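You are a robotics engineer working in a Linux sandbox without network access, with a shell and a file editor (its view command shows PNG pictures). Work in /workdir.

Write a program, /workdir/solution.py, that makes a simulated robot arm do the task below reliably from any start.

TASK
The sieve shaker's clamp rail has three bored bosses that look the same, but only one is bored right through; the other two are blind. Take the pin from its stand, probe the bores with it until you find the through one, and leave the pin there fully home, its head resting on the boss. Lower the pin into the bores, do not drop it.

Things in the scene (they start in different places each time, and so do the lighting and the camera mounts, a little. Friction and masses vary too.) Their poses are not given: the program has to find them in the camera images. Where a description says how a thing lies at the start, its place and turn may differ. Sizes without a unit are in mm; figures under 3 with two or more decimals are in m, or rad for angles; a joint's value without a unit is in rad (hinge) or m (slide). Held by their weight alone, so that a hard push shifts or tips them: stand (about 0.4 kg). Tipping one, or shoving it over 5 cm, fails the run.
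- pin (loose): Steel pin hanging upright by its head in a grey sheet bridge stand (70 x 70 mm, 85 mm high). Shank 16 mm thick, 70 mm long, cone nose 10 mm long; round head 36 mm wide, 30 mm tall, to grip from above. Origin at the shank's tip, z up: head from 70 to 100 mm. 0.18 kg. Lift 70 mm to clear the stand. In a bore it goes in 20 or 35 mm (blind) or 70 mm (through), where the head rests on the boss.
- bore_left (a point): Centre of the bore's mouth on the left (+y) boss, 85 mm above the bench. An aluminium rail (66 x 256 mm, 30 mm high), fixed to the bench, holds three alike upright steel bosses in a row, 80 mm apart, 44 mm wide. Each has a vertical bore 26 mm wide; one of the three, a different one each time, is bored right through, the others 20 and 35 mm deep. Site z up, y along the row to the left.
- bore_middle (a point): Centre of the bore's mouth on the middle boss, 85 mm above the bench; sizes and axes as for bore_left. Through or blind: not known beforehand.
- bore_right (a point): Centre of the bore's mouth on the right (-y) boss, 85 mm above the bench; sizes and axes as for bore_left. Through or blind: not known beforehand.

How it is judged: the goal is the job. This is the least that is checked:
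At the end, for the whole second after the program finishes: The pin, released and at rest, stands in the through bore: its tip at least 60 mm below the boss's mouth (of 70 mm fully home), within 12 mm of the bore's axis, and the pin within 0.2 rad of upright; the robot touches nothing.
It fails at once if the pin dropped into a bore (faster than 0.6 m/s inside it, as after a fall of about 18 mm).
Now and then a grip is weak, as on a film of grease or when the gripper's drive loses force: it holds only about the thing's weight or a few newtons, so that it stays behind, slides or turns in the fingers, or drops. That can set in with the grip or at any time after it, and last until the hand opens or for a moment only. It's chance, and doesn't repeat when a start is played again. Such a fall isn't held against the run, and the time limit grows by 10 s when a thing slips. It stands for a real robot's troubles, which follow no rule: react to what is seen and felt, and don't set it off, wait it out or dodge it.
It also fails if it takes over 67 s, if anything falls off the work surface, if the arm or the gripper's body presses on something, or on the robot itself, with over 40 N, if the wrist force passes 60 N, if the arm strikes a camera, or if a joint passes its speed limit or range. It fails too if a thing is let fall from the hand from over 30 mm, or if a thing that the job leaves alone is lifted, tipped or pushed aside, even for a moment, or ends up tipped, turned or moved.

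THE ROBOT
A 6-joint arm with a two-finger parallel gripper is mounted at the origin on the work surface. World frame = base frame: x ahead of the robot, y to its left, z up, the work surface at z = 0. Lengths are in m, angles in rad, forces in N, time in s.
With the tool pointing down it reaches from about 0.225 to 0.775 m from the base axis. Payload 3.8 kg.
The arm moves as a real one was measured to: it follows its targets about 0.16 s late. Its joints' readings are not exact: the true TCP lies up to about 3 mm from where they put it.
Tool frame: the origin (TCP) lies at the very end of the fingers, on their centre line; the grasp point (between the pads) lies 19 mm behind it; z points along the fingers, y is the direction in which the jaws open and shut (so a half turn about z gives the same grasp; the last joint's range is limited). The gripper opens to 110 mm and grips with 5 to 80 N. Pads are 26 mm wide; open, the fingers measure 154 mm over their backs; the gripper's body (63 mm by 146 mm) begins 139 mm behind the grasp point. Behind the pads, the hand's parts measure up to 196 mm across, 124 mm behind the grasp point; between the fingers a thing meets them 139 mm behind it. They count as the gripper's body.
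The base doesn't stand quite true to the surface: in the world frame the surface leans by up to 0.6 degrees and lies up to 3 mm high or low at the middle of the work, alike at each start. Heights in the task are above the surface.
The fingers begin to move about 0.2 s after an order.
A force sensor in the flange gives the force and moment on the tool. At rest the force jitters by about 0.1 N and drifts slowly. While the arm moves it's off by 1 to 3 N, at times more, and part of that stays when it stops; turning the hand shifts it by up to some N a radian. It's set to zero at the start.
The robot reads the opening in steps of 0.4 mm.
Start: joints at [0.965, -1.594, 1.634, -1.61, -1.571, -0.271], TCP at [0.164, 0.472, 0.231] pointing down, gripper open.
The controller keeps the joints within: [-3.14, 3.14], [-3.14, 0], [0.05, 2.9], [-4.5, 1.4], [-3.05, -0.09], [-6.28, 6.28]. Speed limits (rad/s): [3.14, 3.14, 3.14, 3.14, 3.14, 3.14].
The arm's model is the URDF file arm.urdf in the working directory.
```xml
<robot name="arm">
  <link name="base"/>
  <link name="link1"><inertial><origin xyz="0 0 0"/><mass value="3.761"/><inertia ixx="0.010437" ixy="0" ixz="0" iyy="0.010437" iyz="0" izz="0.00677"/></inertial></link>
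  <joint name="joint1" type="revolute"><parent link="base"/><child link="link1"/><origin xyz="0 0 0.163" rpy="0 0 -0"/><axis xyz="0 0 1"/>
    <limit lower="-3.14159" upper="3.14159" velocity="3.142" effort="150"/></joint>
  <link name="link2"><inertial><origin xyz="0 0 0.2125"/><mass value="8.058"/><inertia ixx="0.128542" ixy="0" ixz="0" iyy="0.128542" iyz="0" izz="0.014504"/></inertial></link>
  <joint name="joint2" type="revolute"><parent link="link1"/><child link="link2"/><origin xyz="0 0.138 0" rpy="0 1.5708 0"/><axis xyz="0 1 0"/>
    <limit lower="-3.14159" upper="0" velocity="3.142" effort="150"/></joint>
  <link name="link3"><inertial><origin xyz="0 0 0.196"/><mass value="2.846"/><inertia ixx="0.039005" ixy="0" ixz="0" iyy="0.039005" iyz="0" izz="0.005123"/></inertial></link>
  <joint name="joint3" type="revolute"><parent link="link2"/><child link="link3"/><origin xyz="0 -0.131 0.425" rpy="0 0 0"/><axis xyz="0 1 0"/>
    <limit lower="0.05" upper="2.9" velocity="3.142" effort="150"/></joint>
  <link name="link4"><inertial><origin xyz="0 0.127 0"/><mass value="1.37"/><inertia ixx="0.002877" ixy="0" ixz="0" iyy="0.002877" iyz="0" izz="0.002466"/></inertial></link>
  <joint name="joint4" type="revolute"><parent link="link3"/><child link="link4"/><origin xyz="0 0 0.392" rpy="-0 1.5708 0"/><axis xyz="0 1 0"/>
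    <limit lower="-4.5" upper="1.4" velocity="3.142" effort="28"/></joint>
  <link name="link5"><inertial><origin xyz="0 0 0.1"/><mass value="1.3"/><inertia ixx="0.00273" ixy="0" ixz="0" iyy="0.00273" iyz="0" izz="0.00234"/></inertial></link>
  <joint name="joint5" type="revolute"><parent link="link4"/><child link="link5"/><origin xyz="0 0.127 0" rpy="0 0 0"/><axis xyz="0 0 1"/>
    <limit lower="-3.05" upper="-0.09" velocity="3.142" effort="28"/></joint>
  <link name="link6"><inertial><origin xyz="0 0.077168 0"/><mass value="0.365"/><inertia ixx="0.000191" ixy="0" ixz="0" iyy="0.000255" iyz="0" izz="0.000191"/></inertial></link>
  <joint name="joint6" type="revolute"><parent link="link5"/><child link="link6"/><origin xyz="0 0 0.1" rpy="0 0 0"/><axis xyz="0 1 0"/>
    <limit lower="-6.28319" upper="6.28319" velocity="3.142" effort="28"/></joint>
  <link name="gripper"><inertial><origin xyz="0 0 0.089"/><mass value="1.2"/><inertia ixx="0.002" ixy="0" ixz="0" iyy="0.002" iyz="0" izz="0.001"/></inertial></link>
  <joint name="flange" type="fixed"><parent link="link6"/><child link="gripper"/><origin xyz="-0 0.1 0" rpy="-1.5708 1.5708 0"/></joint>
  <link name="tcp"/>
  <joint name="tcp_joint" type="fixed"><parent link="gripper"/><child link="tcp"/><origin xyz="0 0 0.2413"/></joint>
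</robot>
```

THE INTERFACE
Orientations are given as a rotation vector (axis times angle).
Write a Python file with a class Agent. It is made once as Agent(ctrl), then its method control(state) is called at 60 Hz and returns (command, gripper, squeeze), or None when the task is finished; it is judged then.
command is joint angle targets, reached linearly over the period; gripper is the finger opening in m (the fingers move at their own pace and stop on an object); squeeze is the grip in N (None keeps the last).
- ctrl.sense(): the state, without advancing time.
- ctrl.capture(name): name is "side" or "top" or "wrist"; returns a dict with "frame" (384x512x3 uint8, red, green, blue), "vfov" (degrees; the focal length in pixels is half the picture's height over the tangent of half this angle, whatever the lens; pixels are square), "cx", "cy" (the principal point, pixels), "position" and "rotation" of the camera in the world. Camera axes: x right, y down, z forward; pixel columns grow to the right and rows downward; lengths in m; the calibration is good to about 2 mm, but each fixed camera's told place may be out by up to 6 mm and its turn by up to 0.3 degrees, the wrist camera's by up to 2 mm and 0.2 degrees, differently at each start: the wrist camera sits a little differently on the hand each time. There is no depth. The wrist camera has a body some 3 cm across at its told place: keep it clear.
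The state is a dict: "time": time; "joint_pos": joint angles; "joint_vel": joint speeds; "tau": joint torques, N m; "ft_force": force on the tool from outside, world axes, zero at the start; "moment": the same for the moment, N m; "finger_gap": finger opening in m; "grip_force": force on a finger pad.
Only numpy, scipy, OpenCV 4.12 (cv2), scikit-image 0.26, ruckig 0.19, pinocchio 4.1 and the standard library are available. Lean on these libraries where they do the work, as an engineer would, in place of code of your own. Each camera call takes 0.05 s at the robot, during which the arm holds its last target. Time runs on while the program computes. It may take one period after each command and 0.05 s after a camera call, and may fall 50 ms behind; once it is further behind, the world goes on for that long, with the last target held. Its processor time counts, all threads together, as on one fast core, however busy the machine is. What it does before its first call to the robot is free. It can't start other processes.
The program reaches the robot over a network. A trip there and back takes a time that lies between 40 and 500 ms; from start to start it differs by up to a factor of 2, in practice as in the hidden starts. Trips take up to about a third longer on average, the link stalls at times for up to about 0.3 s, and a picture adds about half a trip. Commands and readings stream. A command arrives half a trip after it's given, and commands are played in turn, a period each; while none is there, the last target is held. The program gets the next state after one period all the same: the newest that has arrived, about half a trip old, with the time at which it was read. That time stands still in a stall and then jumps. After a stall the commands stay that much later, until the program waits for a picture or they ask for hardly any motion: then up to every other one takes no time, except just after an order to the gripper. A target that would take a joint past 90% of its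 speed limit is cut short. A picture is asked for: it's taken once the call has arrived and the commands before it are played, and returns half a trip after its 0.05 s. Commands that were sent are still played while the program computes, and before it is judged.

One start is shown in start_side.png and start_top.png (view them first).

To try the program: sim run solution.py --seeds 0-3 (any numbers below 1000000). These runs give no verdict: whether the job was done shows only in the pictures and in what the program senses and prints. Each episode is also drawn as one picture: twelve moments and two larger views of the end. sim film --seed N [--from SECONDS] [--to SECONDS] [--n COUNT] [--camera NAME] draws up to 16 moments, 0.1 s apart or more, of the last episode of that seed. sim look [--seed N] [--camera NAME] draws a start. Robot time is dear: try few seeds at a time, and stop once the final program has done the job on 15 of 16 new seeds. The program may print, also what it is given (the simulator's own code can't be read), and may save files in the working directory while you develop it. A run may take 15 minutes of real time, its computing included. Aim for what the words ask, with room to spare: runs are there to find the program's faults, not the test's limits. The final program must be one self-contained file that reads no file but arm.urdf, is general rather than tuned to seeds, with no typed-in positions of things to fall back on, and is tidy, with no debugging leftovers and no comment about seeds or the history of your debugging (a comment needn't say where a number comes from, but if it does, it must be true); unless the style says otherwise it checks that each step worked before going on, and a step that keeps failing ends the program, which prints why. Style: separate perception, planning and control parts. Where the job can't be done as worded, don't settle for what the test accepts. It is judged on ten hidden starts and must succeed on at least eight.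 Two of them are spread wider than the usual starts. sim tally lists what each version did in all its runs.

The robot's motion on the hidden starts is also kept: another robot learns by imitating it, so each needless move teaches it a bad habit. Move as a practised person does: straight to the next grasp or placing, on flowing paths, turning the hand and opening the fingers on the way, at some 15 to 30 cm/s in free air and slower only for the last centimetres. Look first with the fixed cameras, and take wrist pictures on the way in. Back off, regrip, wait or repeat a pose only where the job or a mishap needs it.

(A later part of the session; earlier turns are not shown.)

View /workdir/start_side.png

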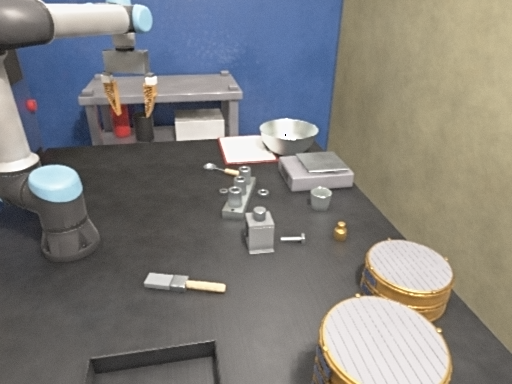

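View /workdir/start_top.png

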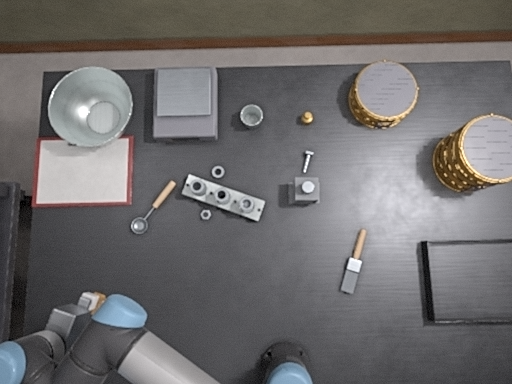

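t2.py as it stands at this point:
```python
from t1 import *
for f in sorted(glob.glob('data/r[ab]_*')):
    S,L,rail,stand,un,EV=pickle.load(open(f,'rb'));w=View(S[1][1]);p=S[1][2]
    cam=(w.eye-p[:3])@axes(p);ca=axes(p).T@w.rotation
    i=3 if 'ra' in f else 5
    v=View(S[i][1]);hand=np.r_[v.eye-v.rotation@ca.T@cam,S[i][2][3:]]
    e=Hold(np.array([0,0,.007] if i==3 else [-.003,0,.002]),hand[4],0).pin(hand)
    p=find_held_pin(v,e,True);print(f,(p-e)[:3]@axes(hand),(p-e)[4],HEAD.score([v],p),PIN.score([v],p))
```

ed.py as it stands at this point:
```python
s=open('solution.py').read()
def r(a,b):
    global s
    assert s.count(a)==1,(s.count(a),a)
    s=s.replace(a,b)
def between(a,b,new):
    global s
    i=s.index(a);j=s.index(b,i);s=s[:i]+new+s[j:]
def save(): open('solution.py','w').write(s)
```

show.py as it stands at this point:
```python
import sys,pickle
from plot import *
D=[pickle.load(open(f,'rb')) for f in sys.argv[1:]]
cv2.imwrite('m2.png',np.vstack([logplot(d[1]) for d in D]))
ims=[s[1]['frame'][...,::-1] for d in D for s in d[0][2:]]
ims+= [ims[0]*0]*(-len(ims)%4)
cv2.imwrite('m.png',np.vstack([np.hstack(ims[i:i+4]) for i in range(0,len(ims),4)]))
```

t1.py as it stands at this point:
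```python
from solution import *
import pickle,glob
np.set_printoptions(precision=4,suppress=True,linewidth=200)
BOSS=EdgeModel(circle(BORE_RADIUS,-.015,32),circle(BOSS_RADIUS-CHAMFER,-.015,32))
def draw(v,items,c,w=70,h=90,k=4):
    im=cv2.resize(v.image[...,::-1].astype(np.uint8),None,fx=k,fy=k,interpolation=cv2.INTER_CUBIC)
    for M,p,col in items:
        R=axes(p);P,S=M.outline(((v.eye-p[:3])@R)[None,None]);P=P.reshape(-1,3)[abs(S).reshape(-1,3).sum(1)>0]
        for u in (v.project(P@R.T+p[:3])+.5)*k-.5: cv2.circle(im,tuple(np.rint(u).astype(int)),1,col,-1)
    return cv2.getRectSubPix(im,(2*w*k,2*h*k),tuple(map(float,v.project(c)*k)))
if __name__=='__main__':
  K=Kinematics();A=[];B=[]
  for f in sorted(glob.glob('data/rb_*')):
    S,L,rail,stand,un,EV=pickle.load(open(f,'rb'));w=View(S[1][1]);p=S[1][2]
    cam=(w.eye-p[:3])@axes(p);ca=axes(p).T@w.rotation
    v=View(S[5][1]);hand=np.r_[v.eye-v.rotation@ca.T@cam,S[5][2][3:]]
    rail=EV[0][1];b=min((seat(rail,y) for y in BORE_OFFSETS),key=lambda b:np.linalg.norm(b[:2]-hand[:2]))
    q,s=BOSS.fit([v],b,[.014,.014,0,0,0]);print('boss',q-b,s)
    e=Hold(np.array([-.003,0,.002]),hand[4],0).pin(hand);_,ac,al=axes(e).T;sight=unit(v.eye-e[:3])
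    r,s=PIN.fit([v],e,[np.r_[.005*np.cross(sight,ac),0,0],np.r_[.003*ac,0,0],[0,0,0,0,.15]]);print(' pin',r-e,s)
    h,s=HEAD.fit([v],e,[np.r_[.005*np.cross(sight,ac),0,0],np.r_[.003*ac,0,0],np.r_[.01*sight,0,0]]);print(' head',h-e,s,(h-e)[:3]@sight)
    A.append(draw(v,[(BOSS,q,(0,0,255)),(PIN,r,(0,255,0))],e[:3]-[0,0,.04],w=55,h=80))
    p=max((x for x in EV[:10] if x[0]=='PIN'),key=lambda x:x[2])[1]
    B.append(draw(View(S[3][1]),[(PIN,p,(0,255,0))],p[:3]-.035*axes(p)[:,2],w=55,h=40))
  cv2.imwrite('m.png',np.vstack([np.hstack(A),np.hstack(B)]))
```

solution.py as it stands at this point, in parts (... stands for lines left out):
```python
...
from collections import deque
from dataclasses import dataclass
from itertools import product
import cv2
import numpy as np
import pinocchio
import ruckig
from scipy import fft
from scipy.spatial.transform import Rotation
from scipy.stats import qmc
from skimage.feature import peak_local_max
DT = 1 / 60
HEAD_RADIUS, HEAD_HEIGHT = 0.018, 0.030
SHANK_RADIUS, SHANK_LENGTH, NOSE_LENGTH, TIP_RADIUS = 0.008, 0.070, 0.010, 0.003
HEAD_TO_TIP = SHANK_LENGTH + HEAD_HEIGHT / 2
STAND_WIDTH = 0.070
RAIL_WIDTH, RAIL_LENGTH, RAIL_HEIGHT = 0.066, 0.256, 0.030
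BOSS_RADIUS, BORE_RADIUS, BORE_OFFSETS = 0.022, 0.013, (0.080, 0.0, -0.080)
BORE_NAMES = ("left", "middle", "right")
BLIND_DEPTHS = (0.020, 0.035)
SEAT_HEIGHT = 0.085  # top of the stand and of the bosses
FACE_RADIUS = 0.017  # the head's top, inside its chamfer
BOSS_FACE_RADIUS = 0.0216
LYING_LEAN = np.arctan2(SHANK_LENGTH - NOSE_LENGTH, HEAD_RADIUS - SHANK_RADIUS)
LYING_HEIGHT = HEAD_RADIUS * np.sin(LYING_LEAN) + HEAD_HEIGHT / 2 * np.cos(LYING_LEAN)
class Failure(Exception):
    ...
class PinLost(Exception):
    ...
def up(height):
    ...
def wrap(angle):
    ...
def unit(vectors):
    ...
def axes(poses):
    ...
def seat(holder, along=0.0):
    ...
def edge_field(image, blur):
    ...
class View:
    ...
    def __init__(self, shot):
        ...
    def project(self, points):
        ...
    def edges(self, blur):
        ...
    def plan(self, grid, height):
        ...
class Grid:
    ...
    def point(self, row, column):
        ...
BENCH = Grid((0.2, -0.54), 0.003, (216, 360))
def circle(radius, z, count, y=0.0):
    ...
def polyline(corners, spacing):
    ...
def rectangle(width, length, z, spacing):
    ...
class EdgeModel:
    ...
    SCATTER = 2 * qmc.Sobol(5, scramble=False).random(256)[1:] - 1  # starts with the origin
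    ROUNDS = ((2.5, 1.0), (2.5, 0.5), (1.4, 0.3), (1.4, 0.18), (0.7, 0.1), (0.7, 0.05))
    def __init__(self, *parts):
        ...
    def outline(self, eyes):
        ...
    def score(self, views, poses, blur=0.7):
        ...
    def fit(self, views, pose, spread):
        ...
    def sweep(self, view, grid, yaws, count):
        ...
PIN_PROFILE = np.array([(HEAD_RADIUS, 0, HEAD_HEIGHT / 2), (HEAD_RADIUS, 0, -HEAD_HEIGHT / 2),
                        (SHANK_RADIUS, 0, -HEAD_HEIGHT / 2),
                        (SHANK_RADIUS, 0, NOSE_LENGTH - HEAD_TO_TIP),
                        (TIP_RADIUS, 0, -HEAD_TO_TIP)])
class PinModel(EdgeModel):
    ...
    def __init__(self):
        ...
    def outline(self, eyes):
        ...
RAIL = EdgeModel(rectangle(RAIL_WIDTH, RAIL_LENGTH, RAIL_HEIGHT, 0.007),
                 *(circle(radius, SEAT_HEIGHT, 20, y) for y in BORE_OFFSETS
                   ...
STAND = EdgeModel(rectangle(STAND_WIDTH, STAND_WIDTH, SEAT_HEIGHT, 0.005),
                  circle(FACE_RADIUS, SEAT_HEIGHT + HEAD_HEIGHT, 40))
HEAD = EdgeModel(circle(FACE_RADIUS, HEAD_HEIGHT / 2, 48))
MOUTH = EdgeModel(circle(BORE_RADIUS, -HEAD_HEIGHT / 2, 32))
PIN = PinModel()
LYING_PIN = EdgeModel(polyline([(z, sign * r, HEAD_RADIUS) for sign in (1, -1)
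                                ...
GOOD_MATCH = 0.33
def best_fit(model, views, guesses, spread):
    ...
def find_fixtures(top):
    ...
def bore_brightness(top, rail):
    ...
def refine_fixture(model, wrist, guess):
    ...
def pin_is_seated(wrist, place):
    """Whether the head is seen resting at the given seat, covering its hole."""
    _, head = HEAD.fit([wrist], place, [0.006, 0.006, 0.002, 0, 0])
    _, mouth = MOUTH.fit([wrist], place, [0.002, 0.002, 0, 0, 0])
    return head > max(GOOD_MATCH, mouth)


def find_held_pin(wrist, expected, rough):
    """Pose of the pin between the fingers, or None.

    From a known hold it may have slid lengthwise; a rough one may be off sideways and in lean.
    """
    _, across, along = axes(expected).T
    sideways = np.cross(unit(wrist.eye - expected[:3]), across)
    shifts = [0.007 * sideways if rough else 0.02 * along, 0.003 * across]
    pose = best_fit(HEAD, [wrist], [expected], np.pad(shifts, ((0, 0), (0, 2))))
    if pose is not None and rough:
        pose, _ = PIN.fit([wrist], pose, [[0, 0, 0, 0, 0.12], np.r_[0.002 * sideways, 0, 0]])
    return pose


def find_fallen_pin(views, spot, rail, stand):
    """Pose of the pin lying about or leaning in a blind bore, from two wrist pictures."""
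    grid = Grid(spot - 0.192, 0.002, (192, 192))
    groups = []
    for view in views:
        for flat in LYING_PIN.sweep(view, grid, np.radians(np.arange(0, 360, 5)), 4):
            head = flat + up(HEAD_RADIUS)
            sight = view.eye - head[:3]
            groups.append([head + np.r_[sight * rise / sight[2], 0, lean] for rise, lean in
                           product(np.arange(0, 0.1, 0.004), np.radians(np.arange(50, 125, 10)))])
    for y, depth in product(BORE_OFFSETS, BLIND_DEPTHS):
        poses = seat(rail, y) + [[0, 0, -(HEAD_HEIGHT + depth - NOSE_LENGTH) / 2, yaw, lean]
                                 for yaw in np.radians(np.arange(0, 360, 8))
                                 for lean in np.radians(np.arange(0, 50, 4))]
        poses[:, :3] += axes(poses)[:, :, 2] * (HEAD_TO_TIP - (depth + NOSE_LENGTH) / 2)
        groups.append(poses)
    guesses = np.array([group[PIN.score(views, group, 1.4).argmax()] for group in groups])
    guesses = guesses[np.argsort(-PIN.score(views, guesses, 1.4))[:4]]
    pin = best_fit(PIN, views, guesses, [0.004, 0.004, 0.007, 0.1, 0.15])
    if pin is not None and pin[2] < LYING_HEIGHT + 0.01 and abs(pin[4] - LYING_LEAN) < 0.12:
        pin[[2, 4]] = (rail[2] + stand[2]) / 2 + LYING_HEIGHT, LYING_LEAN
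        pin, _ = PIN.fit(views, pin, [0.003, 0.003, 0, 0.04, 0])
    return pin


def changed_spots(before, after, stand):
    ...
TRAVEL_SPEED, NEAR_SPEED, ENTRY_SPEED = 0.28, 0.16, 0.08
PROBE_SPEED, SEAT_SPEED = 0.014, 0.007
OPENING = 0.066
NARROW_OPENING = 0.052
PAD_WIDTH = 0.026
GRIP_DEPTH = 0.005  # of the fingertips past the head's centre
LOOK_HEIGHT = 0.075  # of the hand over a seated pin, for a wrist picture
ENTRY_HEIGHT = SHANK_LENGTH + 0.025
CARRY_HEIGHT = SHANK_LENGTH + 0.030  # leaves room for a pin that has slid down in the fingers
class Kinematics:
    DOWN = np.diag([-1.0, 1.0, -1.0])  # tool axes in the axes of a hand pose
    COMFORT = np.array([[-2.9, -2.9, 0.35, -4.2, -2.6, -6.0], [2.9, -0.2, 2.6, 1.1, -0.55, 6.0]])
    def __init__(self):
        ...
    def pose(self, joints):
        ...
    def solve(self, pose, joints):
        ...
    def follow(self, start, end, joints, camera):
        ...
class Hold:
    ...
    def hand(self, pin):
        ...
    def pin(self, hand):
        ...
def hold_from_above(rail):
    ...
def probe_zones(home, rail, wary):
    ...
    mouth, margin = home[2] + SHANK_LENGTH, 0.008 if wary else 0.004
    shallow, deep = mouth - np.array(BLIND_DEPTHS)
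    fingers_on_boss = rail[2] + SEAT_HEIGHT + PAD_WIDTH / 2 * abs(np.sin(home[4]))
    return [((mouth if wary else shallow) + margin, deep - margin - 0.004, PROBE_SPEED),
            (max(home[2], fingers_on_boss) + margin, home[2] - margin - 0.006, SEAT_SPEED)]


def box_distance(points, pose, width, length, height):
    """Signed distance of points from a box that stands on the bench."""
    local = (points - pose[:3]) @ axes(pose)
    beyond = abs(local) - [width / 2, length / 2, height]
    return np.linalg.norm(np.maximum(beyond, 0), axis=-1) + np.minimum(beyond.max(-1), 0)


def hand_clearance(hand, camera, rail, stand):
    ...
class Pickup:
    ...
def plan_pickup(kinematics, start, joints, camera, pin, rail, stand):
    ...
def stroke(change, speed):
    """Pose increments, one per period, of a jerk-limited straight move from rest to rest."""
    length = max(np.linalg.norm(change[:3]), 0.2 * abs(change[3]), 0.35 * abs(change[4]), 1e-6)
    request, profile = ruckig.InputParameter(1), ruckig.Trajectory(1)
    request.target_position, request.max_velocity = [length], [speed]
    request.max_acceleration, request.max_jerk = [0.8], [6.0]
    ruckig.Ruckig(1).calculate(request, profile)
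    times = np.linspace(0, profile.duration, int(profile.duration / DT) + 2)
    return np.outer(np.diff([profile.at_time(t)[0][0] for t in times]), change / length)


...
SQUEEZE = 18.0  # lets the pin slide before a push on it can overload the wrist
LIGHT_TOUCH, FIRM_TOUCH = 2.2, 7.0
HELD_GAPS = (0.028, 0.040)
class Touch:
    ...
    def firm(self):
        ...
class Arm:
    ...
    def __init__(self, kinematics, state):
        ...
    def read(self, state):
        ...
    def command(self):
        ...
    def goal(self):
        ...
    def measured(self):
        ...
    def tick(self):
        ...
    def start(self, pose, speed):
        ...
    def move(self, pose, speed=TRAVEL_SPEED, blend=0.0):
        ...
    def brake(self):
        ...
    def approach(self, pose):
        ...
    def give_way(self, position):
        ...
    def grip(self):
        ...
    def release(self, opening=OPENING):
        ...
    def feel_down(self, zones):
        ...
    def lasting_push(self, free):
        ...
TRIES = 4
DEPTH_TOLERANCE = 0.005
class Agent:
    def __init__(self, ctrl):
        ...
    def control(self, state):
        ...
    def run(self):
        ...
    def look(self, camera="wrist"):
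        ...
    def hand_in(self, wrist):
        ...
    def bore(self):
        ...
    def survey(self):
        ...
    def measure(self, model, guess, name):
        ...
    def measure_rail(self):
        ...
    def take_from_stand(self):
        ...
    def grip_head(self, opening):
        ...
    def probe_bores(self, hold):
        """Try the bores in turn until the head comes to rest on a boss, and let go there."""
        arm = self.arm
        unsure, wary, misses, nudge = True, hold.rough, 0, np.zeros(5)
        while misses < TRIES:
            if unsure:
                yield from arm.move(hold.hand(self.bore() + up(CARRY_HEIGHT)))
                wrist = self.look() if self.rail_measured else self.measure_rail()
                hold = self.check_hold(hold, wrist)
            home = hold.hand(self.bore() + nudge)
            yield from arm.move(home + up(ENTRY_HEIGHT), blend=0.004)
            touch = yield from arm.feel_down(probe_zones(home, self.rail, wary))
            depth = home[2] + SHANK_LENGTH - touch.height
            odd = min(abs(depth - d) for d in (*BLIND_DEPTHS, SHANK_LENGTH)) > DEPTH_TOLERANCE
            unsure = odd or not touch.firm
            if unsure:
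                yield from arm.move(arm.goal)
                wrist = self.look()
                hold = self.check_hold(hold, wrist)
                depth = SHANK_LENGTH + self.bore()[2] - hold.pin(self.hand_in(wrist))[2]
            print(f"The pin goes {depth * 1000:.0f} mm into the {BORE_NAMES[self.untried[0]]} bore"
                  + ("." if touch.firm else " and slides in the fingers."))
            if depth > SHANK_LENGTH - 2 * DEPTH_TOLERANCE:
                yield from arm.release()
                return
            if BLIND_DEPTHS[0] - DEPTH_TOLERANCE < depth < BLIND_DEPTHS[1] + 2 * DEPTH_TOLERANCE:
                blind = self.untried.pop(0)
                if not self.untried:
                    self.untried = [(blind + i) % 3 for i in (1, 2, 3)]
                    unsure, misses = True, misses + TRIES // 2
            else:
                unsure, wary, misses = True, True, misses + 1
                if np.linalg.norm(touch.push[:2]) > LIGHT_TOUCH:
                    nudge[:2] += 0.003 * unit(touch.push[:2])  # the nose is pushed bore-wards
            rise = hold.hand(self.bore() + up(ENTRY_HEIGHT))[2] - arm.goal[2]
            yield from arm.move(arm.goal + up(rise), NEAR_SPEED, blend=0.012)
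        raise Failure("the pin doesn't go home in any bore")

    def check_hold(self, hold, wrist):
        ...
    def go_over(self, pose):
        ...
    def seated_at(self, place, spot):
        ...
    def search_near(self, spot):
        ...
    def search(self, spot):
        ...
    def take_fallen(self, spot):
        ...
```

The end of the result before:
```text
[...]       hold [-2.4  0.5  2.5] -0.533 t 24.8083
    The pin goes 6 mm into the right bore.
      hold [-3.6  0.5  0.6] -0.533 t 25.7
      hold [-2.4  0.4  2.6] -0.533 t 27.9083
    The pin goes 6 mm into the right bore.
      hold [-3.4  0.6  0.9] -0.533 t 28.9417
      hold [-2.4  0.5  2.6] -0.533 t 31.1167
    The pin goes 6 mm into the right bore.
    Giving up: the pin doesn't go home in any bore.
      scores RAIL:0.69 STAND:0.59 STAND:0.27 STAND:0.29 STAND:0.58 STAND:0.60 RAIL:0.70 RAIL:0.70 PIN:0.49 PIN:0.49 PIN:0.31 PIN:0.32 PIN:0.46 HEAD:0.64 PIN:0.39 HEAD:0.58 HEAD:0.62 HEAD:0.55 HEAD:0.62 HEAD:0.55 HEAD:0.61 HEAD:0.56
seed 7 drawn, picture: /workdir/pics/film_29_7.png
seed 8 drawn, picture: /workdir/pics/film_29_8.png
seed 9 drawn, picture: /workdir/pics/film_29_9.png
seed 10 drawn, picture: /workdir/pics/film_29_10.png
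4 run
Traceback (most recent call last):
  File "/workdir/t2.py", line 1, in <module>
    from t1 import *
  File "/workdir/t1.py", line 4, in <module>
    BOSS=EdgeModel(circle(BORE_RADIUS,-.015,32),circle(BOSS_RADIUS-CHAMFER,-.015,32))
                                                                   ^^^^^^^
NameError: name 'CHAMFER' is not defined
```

```bash
cd /workdir; sed -i 's/BOSS_RADIUS-CHAMFER/BOSS_FACE_RADIUS/' t1.py; cat > t2.py <<'E'
from t1 import *
A=[]
for f in sorted(glob.glob('data/r[ac]_*')):
    S,L,rail,stand,un,EV=pickle.load(open(f,'rb'));w=View(S[1][1]);p=S[1][2]
    cam=(w.eye-p[:3])@axes(p);ca=axes(p).T@w.rotation
    i=3 if 'ra' in f else 6
    v=View(S[i][1]);hand=np.r_[v.eye-v.rotation@ca.T@cam,S[i][2][3:]]
    e=Hold(np.array([0,0,.007] if i==3 else [-.003,0,.0067]),hand[4],0).pin(hand)
    p=find_held_pin(v,e,True);print(f,(p-e)[:3]@axes(hand),(p-e)[4],HEAD.score([v],p))
    print('   ',PIN.score([v],[np.r_[p[:4],a] for a in np.arange(-.2,.21,.04)]).round(2))
    if i==6: A.append(draw(v,[(PIN,p,(0,0,255)),(PIN,np.r_[p[:4],0],(0,255,0))],e[:3]-[0,0,.04],w=50,h=80))
    if '568' in f:
        A.append(draw(View(S[7][1]),[],e[:3]-[0,0,.07],w=50,h=80))
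        F=np.array([l[0]['ft_force'] for l in L]);k=F[:,2].argmax();print(F[k-40:k+1:4])
cv2.imwrite('m.png',np.hstack(A))
E
python3 t2.py
```

View /workdir/m.png

```text
data/ra_88424795.pkl [-0.0012 -0.0004  0.0005] 0.055734374999999996 [0.5106]
    [0.16 0.23 0.26 0.24 0.34 0.41 0.38 0.34 0.24 0.13 0.15]
data/ra_88424797.pkl [-0.0016  0.0008  0.0006] 0.08575312500000001 [0.4006]
    [0.14 0.18 0.13 0.18 0.25 0.3  0.33 0.36 0.36 0.32 0.33]
data/rc_477_623.pkl [ 0.0008  0.001  -0.0003] 0.012771875 [0.6079]
    [0.18 0.23 0.29 0.32 0.43 0.44 0.38 0.29 0.21 0.21 0.21]
data/rc_493_644.pkl [ 0.0007 -0.0003 -0.0003] -0.040212500000000005 [0.5773]
    [0.25 0.3  0.33 0.37 0.45 0.44 0.41 0.32 0.31 0.28 0.22]
data/rc_568_517.pkl [ 0.0024  0.0007 -0.001 ] -0.16238750000000002 [0.5415]
    [0.33 0.38 0.31 0.23 0.18 0.13 0.14 0.1  0.13 0.11 0.09]
[[ 4.1979 -1.463  -1.7274]
 [ 4.3236 -1.2073 -2.0032]
 [ 4.1928 -1.0841 -1.9792]
 [ 4.439  -0.8721 -2.2732]
 [ 4.512  -1.0847 -2.1651]
 [ 4.395  -1.0681 -1.6244]
 [ 3.9888 -1.0595 -1.5366]
 [ 4.0002 -0.702  -1.4552]
 [ 3.7559 -1.8776  3.5139]
 [ 3.5071 -2.0475  6.0713]
 [ 3.6444 -2.7338 10.5064]]
data/rc_580_520.pkl [-0.0016  0.0013  0.0007] 0.028928124999999996 [0.6033]
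    [0.18 0.23 0.26 0.28 0.34 0.36 0.36 0.28 0.21 0.22 0.23]
```

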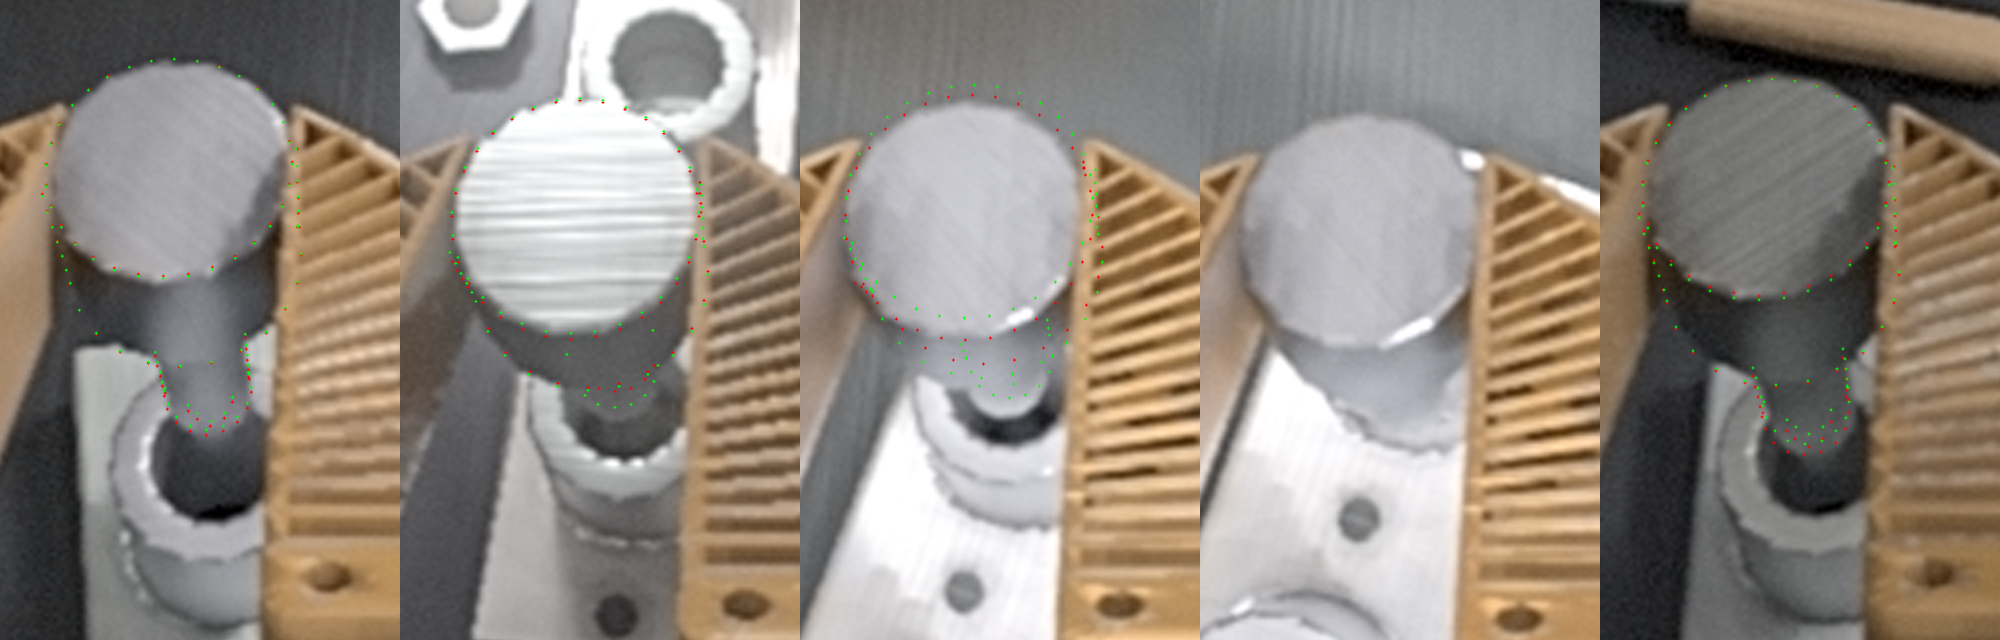

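```bash
cd /workdir; python3 - <<'E'
from ed import *
between("def find_held_pin","def find_fallen_pin",'''def find_held_pin(wrist, expected, rough):
    """Pose of the pin between the fingers, or None.

    From a known hold it may have slid lengthwise; a rough hold may be off sideways.
    """
    _, across, along = axes(expected).T
    sideways = np.cross(unit(wrist.eye - expected[:3]), across)
    shifts = [0.007 * sideways if rough else 0.02 * along, 0.003 * across]
    return best_fit(HEAD, [wrist], [expected], np.pad(shifts, ((0, 0), (0, 2))))


''')
r("""                if np.linalg.norm(touch.push[:2]) > LIGHT_TOUCH:
                    nudge[:2] += 0.003 * unit(touch.push[:2])  # the nose is pushed bore-wards
""","""                nudge = next_nudge(nudge, touch.push, hold.yaw)
""")
r("def box_distance(",'''def next_nudge(nudge, push, yaw):
    """Shift of the aim after the pin has missed a bore.

    A nose on the bore's edge is pushed towards the bore. Without such a push, try either side
    of the plane in which the pin can turn between the fingers.
    """
    if np.linalg.norm(push[:2]) > max(2.0, 0.3 * push[2]):
        return nudge + np.r_[0.003 * unit(push[:2]), 0, 0, 0]
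    ahead = np.array([np.cos(yaw), np.sin(yaw), 0, 0, 0])
    tried = nudge @ ahead
    return ahead * (-tried if tried > 0.004 else 0.008 - tried)


def box_distance('''.replace("try either side\n    of the plane in which","try both ways\n    in which"))
r("0.2 * abs(change[3])","0.27 * abs(change[3])")
save()
E
cat > drop2.py <<'E'
class Agent(Agent):
    n=0
    def control(s,st):
        r=super().control(st)
        if r is not None and s.n<22 and (s.n or (s.arm.holding and eval(COND))):
            s.n+=1; return r[0],0.04,r[2]
        return r
_pp=plan_pickup
def plan_pickup(*a):
    r=_pp(*a); print('  pin',a[4],'plan',r and (r.grasp,round(r.hold.tilt,2),round(r.hold.yaw,2))); return r
E
. mk.sh; mk "TAG='d';VERB=0;REV=1;COND='s.rail_measured and s.arm.target[2]<.165'" drop2.py; sim run dev.py --seeds 11-13
mk "TAG='d';VERB=0;REV=0;COND='np.linalg.norm(s.arm.target[:2]-s.bore()[:2])<.13'" drop2.py; sim run dev.py --seeds 14-16; python3 - <<'E'
import pickle,glob,cv2,numpy as np
rows=[]
for f in sorted(glob.glob('data/rd_*')):
    S=pickle.load(open(f,'rb'))[0];print(f,len(S))
    rows.append(np.hstack([S[min(i,len(S)-1)][1]['frame'][:300,:,::-1] for i in (4,5,6,-1)]))
cv2.imwrite('m.png',np.vstack(rows))
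E
```

View /workdir/m.png

```text
seed 11: ran (19.73 s, 0.19 s of it while the program computed)
  peaks (forces smoothed over 0.04 s; joint_speed as a share of its limit): {'wrist_N': 26.76, 'joint_speed': 0.2}
  printed:
    data/rd_432_532.pkl bright [38. 94. 57.] rail [ 0.4323 -0.2097 -0.3737] stand [0.5321 0.0852]
      hold [ 0.  -1.   6.8] 0.0 t 6.9667
    The pin goes 18 mm into the middle bore.
    The pin goes 30 mm into the right bore.
    The pin goes 65 mm into the left bore.
    The pin is home in the left bore.
      scores RAIL:0.78 STAND:0.59 STAND:0.31 STAND:0.28 STAND:0.69 STAND:0.70 RAIL:0.65 RAIL:0.65 HEAD:0.50 HEAD:0.69 MOUTH:0.26
seed 12: ran (19.72 s, 0.17 s of it while the program computed)
  peaks (forces smoothed over 0.04 s; joint_speed as a share of its limit): {'wrist_N': 24.25, 'joint_speed': 0.23}
  printed:
    data/rd_488_495.pkl bright [64. 26. 93.] rail [ 0.4884  0.2105 -0.2565] stand [ 0.4951 -0.0613]
      hold [-0.  -0.   6.3] 0.0 t 6.8083
    The pin goes 19 mm into the right bore.
    The pin goes 34 mm into the left bore.
    The pin goes 69 mm into the middle bore.
    The pin is home in the middle bore.
      scores RAIL:0.76 STAND:0.70 STAND:0.31 STAND:0.40 STAND:0.66 STAND:0.67 RAIL:0.62 RAIL:0.64 HEAD:0.49 HEAD:0.63 MOUTH:0.25
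seed 13: ran (20.85 s, 0.17 s of it while the program computed)
  peaks (forces smoothed over 0.04 s; joint_speed as a share of its limit): {'wrist_N': 24.46, 'joint_speed': 0.22}
  printed:
    data/rd_500_586.pkl bright [119.  51.  85.] rail [ 0.5004  0.206  -0.2014] stand [ 0.587 -0.085]
      hold [ 0.  -0.4  6.7] 0.0 t 7.4583
    The pin goes 19 mm into the left bore.
    The pin goes 34 mm into the right bore.
    The pin goes 69 mm into the middle bore.
    The pin is home in the middle bore.
      scores RAIL:0.73 STAND:0.60 STAND:0.35 STAND:0.38 STAND:0.62 STAND:0.64 RAIL:0.57 RAIL:0.58 HEAD:0.39 HEAD:0.51 MOUTH:0.12
seed 11 drawn, picture: /workdir/pics/film_32_11.png
seed 12 drawn, picture: /workdir/pics/film_32_12.png
seed 13 drawn, picture: /workdir/pics/film_32_13.png
3 run
seed 14: ran (55.7 s, 2.73 s of it while the program computed)
  peaks (forces smoothed over 0.04 s; joint_speed as a share of its limit): {'wrist_N': 51.78, 'joint_speed': 0.41}
  printed:
    data/rd_481_379.pkl bright [41. 85. 39.] rail [ 0.4819 -0.1655 -0.2137] stand [0.3797 0.3055]
      hold [0. 0. 5.] 0.0 t 6.8833
    The pin slipped out of the fingers.
      pin [ 0.4876 -0.1824  0.1263  5.4872  0.3895] plan (array([ 0.4863, -0.1811,  0.1217, -0.796 ,  0.3895]), np.float64(-0.0), np.float64(-0.8))
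    The pin slipped out of the fingers.
      pin [ 0.4721 -0.2495  0.125   0.4611  0.161 ] plan (array([ 0.4714, -0.2499,  0.1201,  0.4611,  0.161 ]), np.float64(-0.0), np.float64(0.46))
    The pin slipped out of the fingers.
      pin [ 0.2933 -0.2282  0.0234  5.4801  1.4056] plan (array([ 0.292 , -0.2269,  0.0166, -0.803 ,  0.7075]), np.float64(-0.7), np.float64(-0.8))
      hold [-1.5 -0.   5.8] -0.698 t 45.4083
    The pin goes 70 mm into the right bore.
    The pin is home in the right bore.
      scores RAIL:0.72 STAND:0.67 STAND:0.38 STAND:0.27 STAND:0.61 STAND:0.63 RAIL:0.67 RAIL:0.69 HEAD:0.22 HEAD:0.47 MOUTH:0.82 HEAD:0.48 MOUTH:0.82 PIN:0.28 PIN:0.27 PIN:0.33 PIN:0.36 PIN:0.34 PIN:0.28 PIN:0.23 PIN:0.25 HEAD:0.46 MOUTH:0.82 HEAD:0.46 MOUTH:0.81 PIN:0.27 PIN:0.28 PIN:0.25 PIN:0.24 PIN:0.53 PIN:0.52 PIN:0.55 PIN:0.40 PIN:0.53 HEAD:0.64 HEAD:0.49 MOUTH:0.22
seed 15: ran (32.52 s, 1.04 s of it while the program computed)
  peaks (forces smoothed over 0.04 s; joint_speed as a share of its limit): {'wrist_N': 13.43, 'joint_speed': 0.46}
  printed:
    data/rd_673_556.pkl bright [122.  87.  97.] rail [ 0.6735 -0.1491 -0.3644] stand [0.5561 0.0881]
      hold [0. 0. 5.] 0.0 t 6.5
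    The pin slipped out of the fingers.
      pin [ 0.5706 -0.0422  0.0249  2.6584  1.4056] plan (array([ 0.5714, -0.0426,  0.0172,  2.6584,  0.5679]), np.float64(-0.84), np.float64(1.61))
      hold [-2.7 -0.4  6.8] -0.838 t 20.7583
    The pin goes 71 mm into the middle bore.
    The pin is home in the middle bore.
      scores RAIL:0.67 STAND:0.64 STAND:0.30 STAND:0.39 STAND:0.62 STAND:0.64 RAIL:0.67 RAIL:0.70 HEAD:0.17 HEAD:0.50 MOUTH:0.83 HEAD:0.49 MOUTH:0.84 PIN:0.42 PIN:0.42 PIN:0.38 PIN:0.37 PIN:0.35 HEAD:0.68 HEAD:0.58 MOUTH:0.13
seed 16: ran (31.02 s, 0.79 s of it while the program computed)
  peaks (forces smoothed over 0.04 s; joint_speed as a share of its limit): {'wrist_N': 15.03, 'joint_speed': 0.54}
  printed:
    data/rd_602_423.pkl bright [ 58. 101.  43.] rail [0.6021 0.0574 0.1116] stand [ 0.4237 -0.1222]
      hold [0. 0. 5.] 0.0 t 6.95
    The pin slipped out of the fingers.
      pin [0.4978 0.0025 0.0242 1.2041 1.4056] plan (array([0.4974, 0.0016, 0.0165, 1.2041, 0.5679]), np.float64(-0.84), np.float64(1.2))
      hold [-3.6  0.3  7.2] -0.838 t 19.9583
    The pin goes 70 mm into the right bore.
    The pin is home in the right bore.
      scores RAIL:0.77 STAND:0.69 STAND:0.35 STAND:0.21 STAND:0.58 STAND:0.61 RAIL:0.67 RAIL:0.68 HEAD:0.12 HEAD:0.44 MOUTH:0.80 HEAD:0.41 MOUTH:0.79 PIN:0.51 PIN:0.51 PIN:0.29 PIN:0.27 PIN:0.50 HEAD:0.59 HEAD:0.44 MOUTH:0.12
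seed 14 drawn, picture: /workdir/pics/film_35_14.png
seed 15 drawn, picture: /workdir/pics/film_35_15.png
seed 16 drawn, picture: /workdir/pics/film_35_16.png
3 run
data/rd_432_532.pkl 5
data/rd_481_379.pkl 19
data/rd_488_495.pkl 5
data/rd_500_586.pkl 5
data/rd_602_423.pkl 10
data/rd_673_556.pkl 10
```

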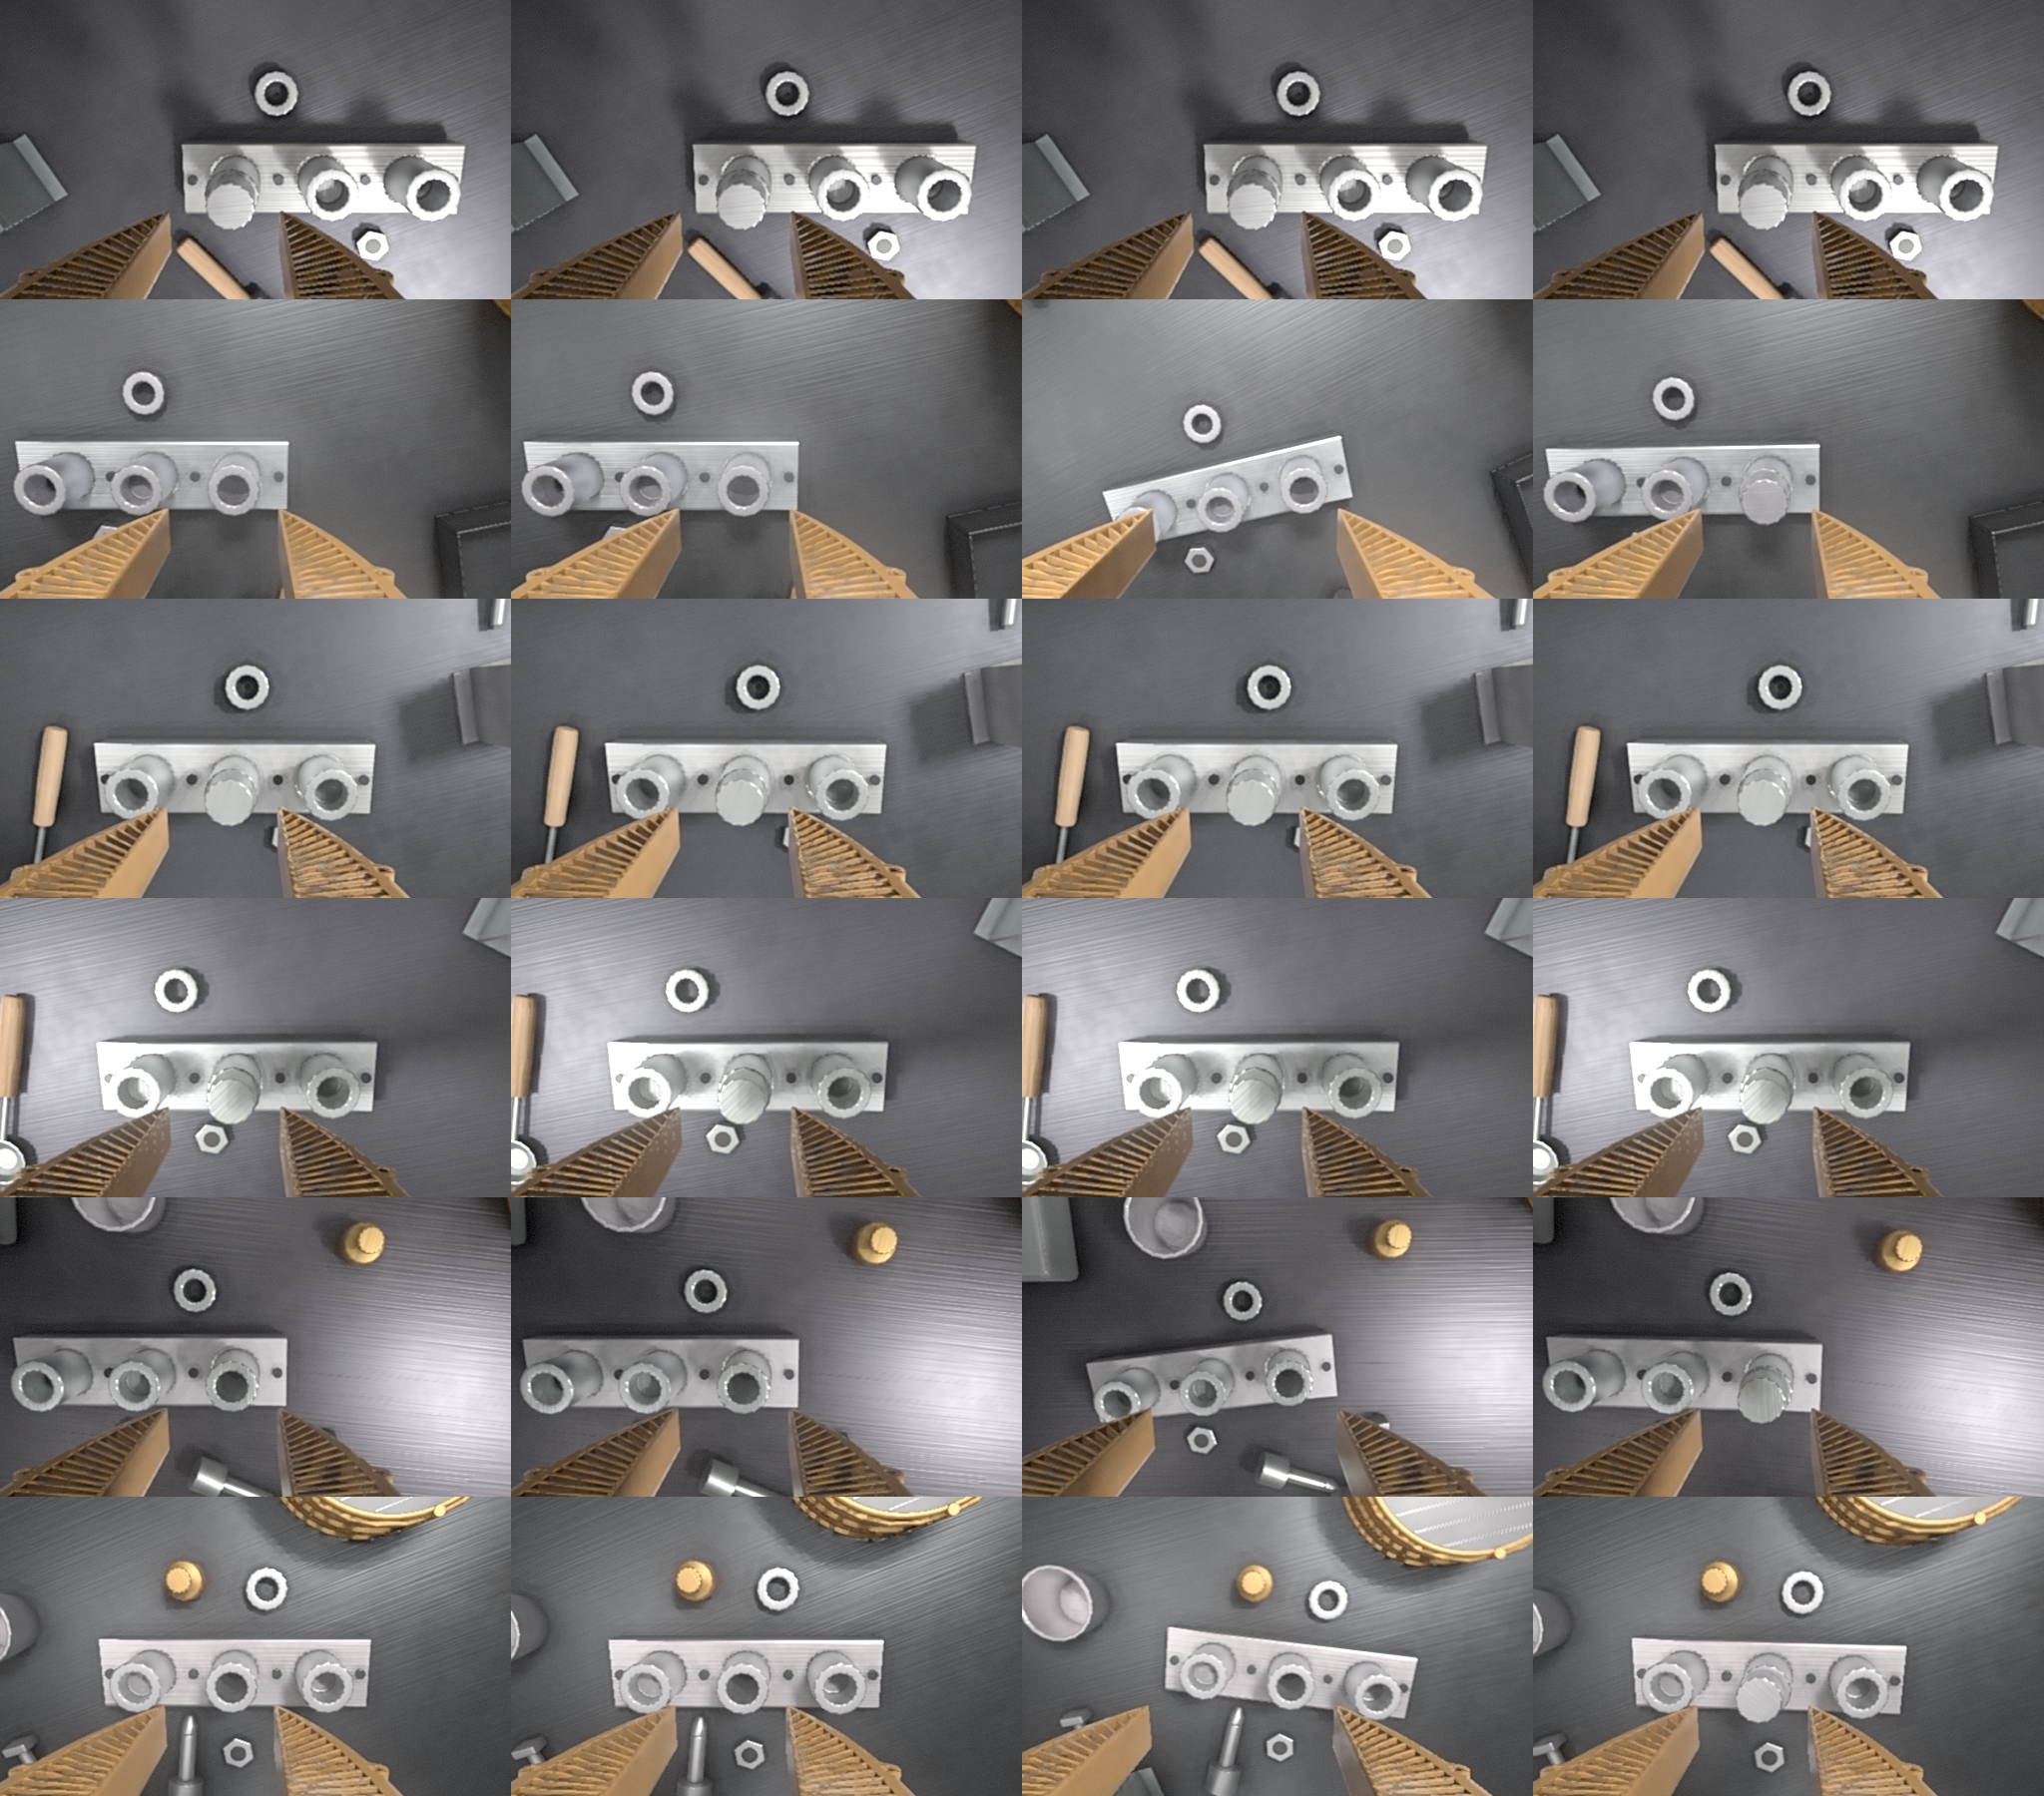

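```bash
cd /workdir; python3 show.py data/rd_481_379.pkl; python3 -c "
import pickle,numpy as np
np.set_printoptions(precision=3,suppress=True,linewidth=200)
L=pickle.load(open('data/rd_481_379.pkl','rb'))[1]
F=np.array([l[0]['ft_force'] for l in L]);k=np.linalg.norm(F,axis=1).argmax()
for l in L[k-30:k+12:2]: print(l[0]['time'],l[1],l[2][:3],l[0]['ft_force'].round(1),round(l[0]['grip_force']),l[0]['finger_gap'])"
```

View /workdir/pics/film_35_14.png

```text
41.2333 [ 0.293 -0.228  0.018 -0.803  0.708] [ 0.298 -0.233  0.027] [0.1 1.  0.6] 0 0.051975
41.2667 [ 0.292 -0.227  0.017 -0.803  0.708] [ 0.298 -0.233  0.026] [0.4 0.9 0.7] 0 0.051975
41.3 [ 0.292 -0.227  0.017 -0.803  0.708] [ 0.297 -0.232  0.026] [-0.2  1.3  1.4] 1 0.051975
41.325 [ 0.292 -0.227  0.017 -0.803  0.708] [ 0.297 -0.232  0.025] [0.3 1.4 1.8] 1 0.051975
41.3583 [ 0.292 -0.227  0.017 -0.803  0.708] [ 0.297 -0.232  0.025] [0.2 1.4 2. ] 1 0.051975
41.4083 [ 0.292 -0.227  0.017 -0.803  0.708] [ 0.296 -0.231  0.024] [0.8 0.9 4.5] 2 0.051975
41.4417 [ 0.292 -0.227  0.017 -0.803  0.708] [ 0.296 -0.231  0.023] [0.8 1.3 5.6] 3 0.051975
41.4583 [ 0.292 -0.227  0.017 -0.803  0.708] [ 0.296 -0.231  0.023] [0.7 0.7 5.9] 3 0.051975
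41.4917 [ 0.292 -0.227  0.017 -0.803  0.708] [ 0.295 -0.23   0.022] [1.  1.2 7.4] 3 0.051975
41.5417 [ 0.292 -0.227  0.017 -0.803  0.708] [ 0.295 -0.23   0.021] [1.4 0.4 9.8] 4 0.051975
41.575 [ 0.292 -0.227  0.017 -0.803  0.708] [ 0.294 -0.229  0.021] [ 7.5 -3.8 28.5] 15 0.051975
41.6083 [ 0.292 -0.227  0.017 -0.803  0.708] [ 0.294 -0.229  0.021] [ 6.4  5.9 52.5] 20 0.051975
41.6333 [ 0.292 -0.227  0.017 -0.803  0.708] [ 0.294 -0.228  0.021] [ 7.3  3.8 47. ] 18 0.051975
41.6583 [ 0.292 -0.227  0.017 -0.803  0.708] [ 0.293 -0.228  0.021] [ 8.2  2.4 48. ] 18 0.051975
41.6917 [ 0.292 -0.227  0.017 -0.803  0.708] [ 0.293 -0.228  0.02 ] [ 7.8  2.7 51.9] 19 0.051975
41.7333 [ 0.292 -0.227  0.017 -0.803  0.708] [ 0.293 -0.227  0.02 ] [ 8.1  3.3 53. ] 20 0.051975
41.7667 [ 0.292 -0.227  0.017 -0.803  0.708] [ 0.293 -0.227  0.02 ] [ 8.4  3.2 51.8] 20 0.051975
41.8 [ 0.292 -0.227  0.017 -0.803  0.708] [ 0.292 -0.227  0.019] [ 7.4  4.7 52.3] 20 0.051975
41.8417 [ 0.292 -0.227  0.017 -0.803  0.708] [ 0.292 -0.227  0.019] [ 7.   4.8 49.1] 19 0.051975
41.875 [ 0.292 -0.227  0.017 -0.803  0.708] [ 0.292 -0.227  0.019] [ 4.9  6.5 45.7] 18 0.051975
41.8917 [ 0.292 -0.227  0.017 -0.803  0.708] [ 0.292 -0.227  0.019] [ 0.2  5.6 20.6] 8 0.050435
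```

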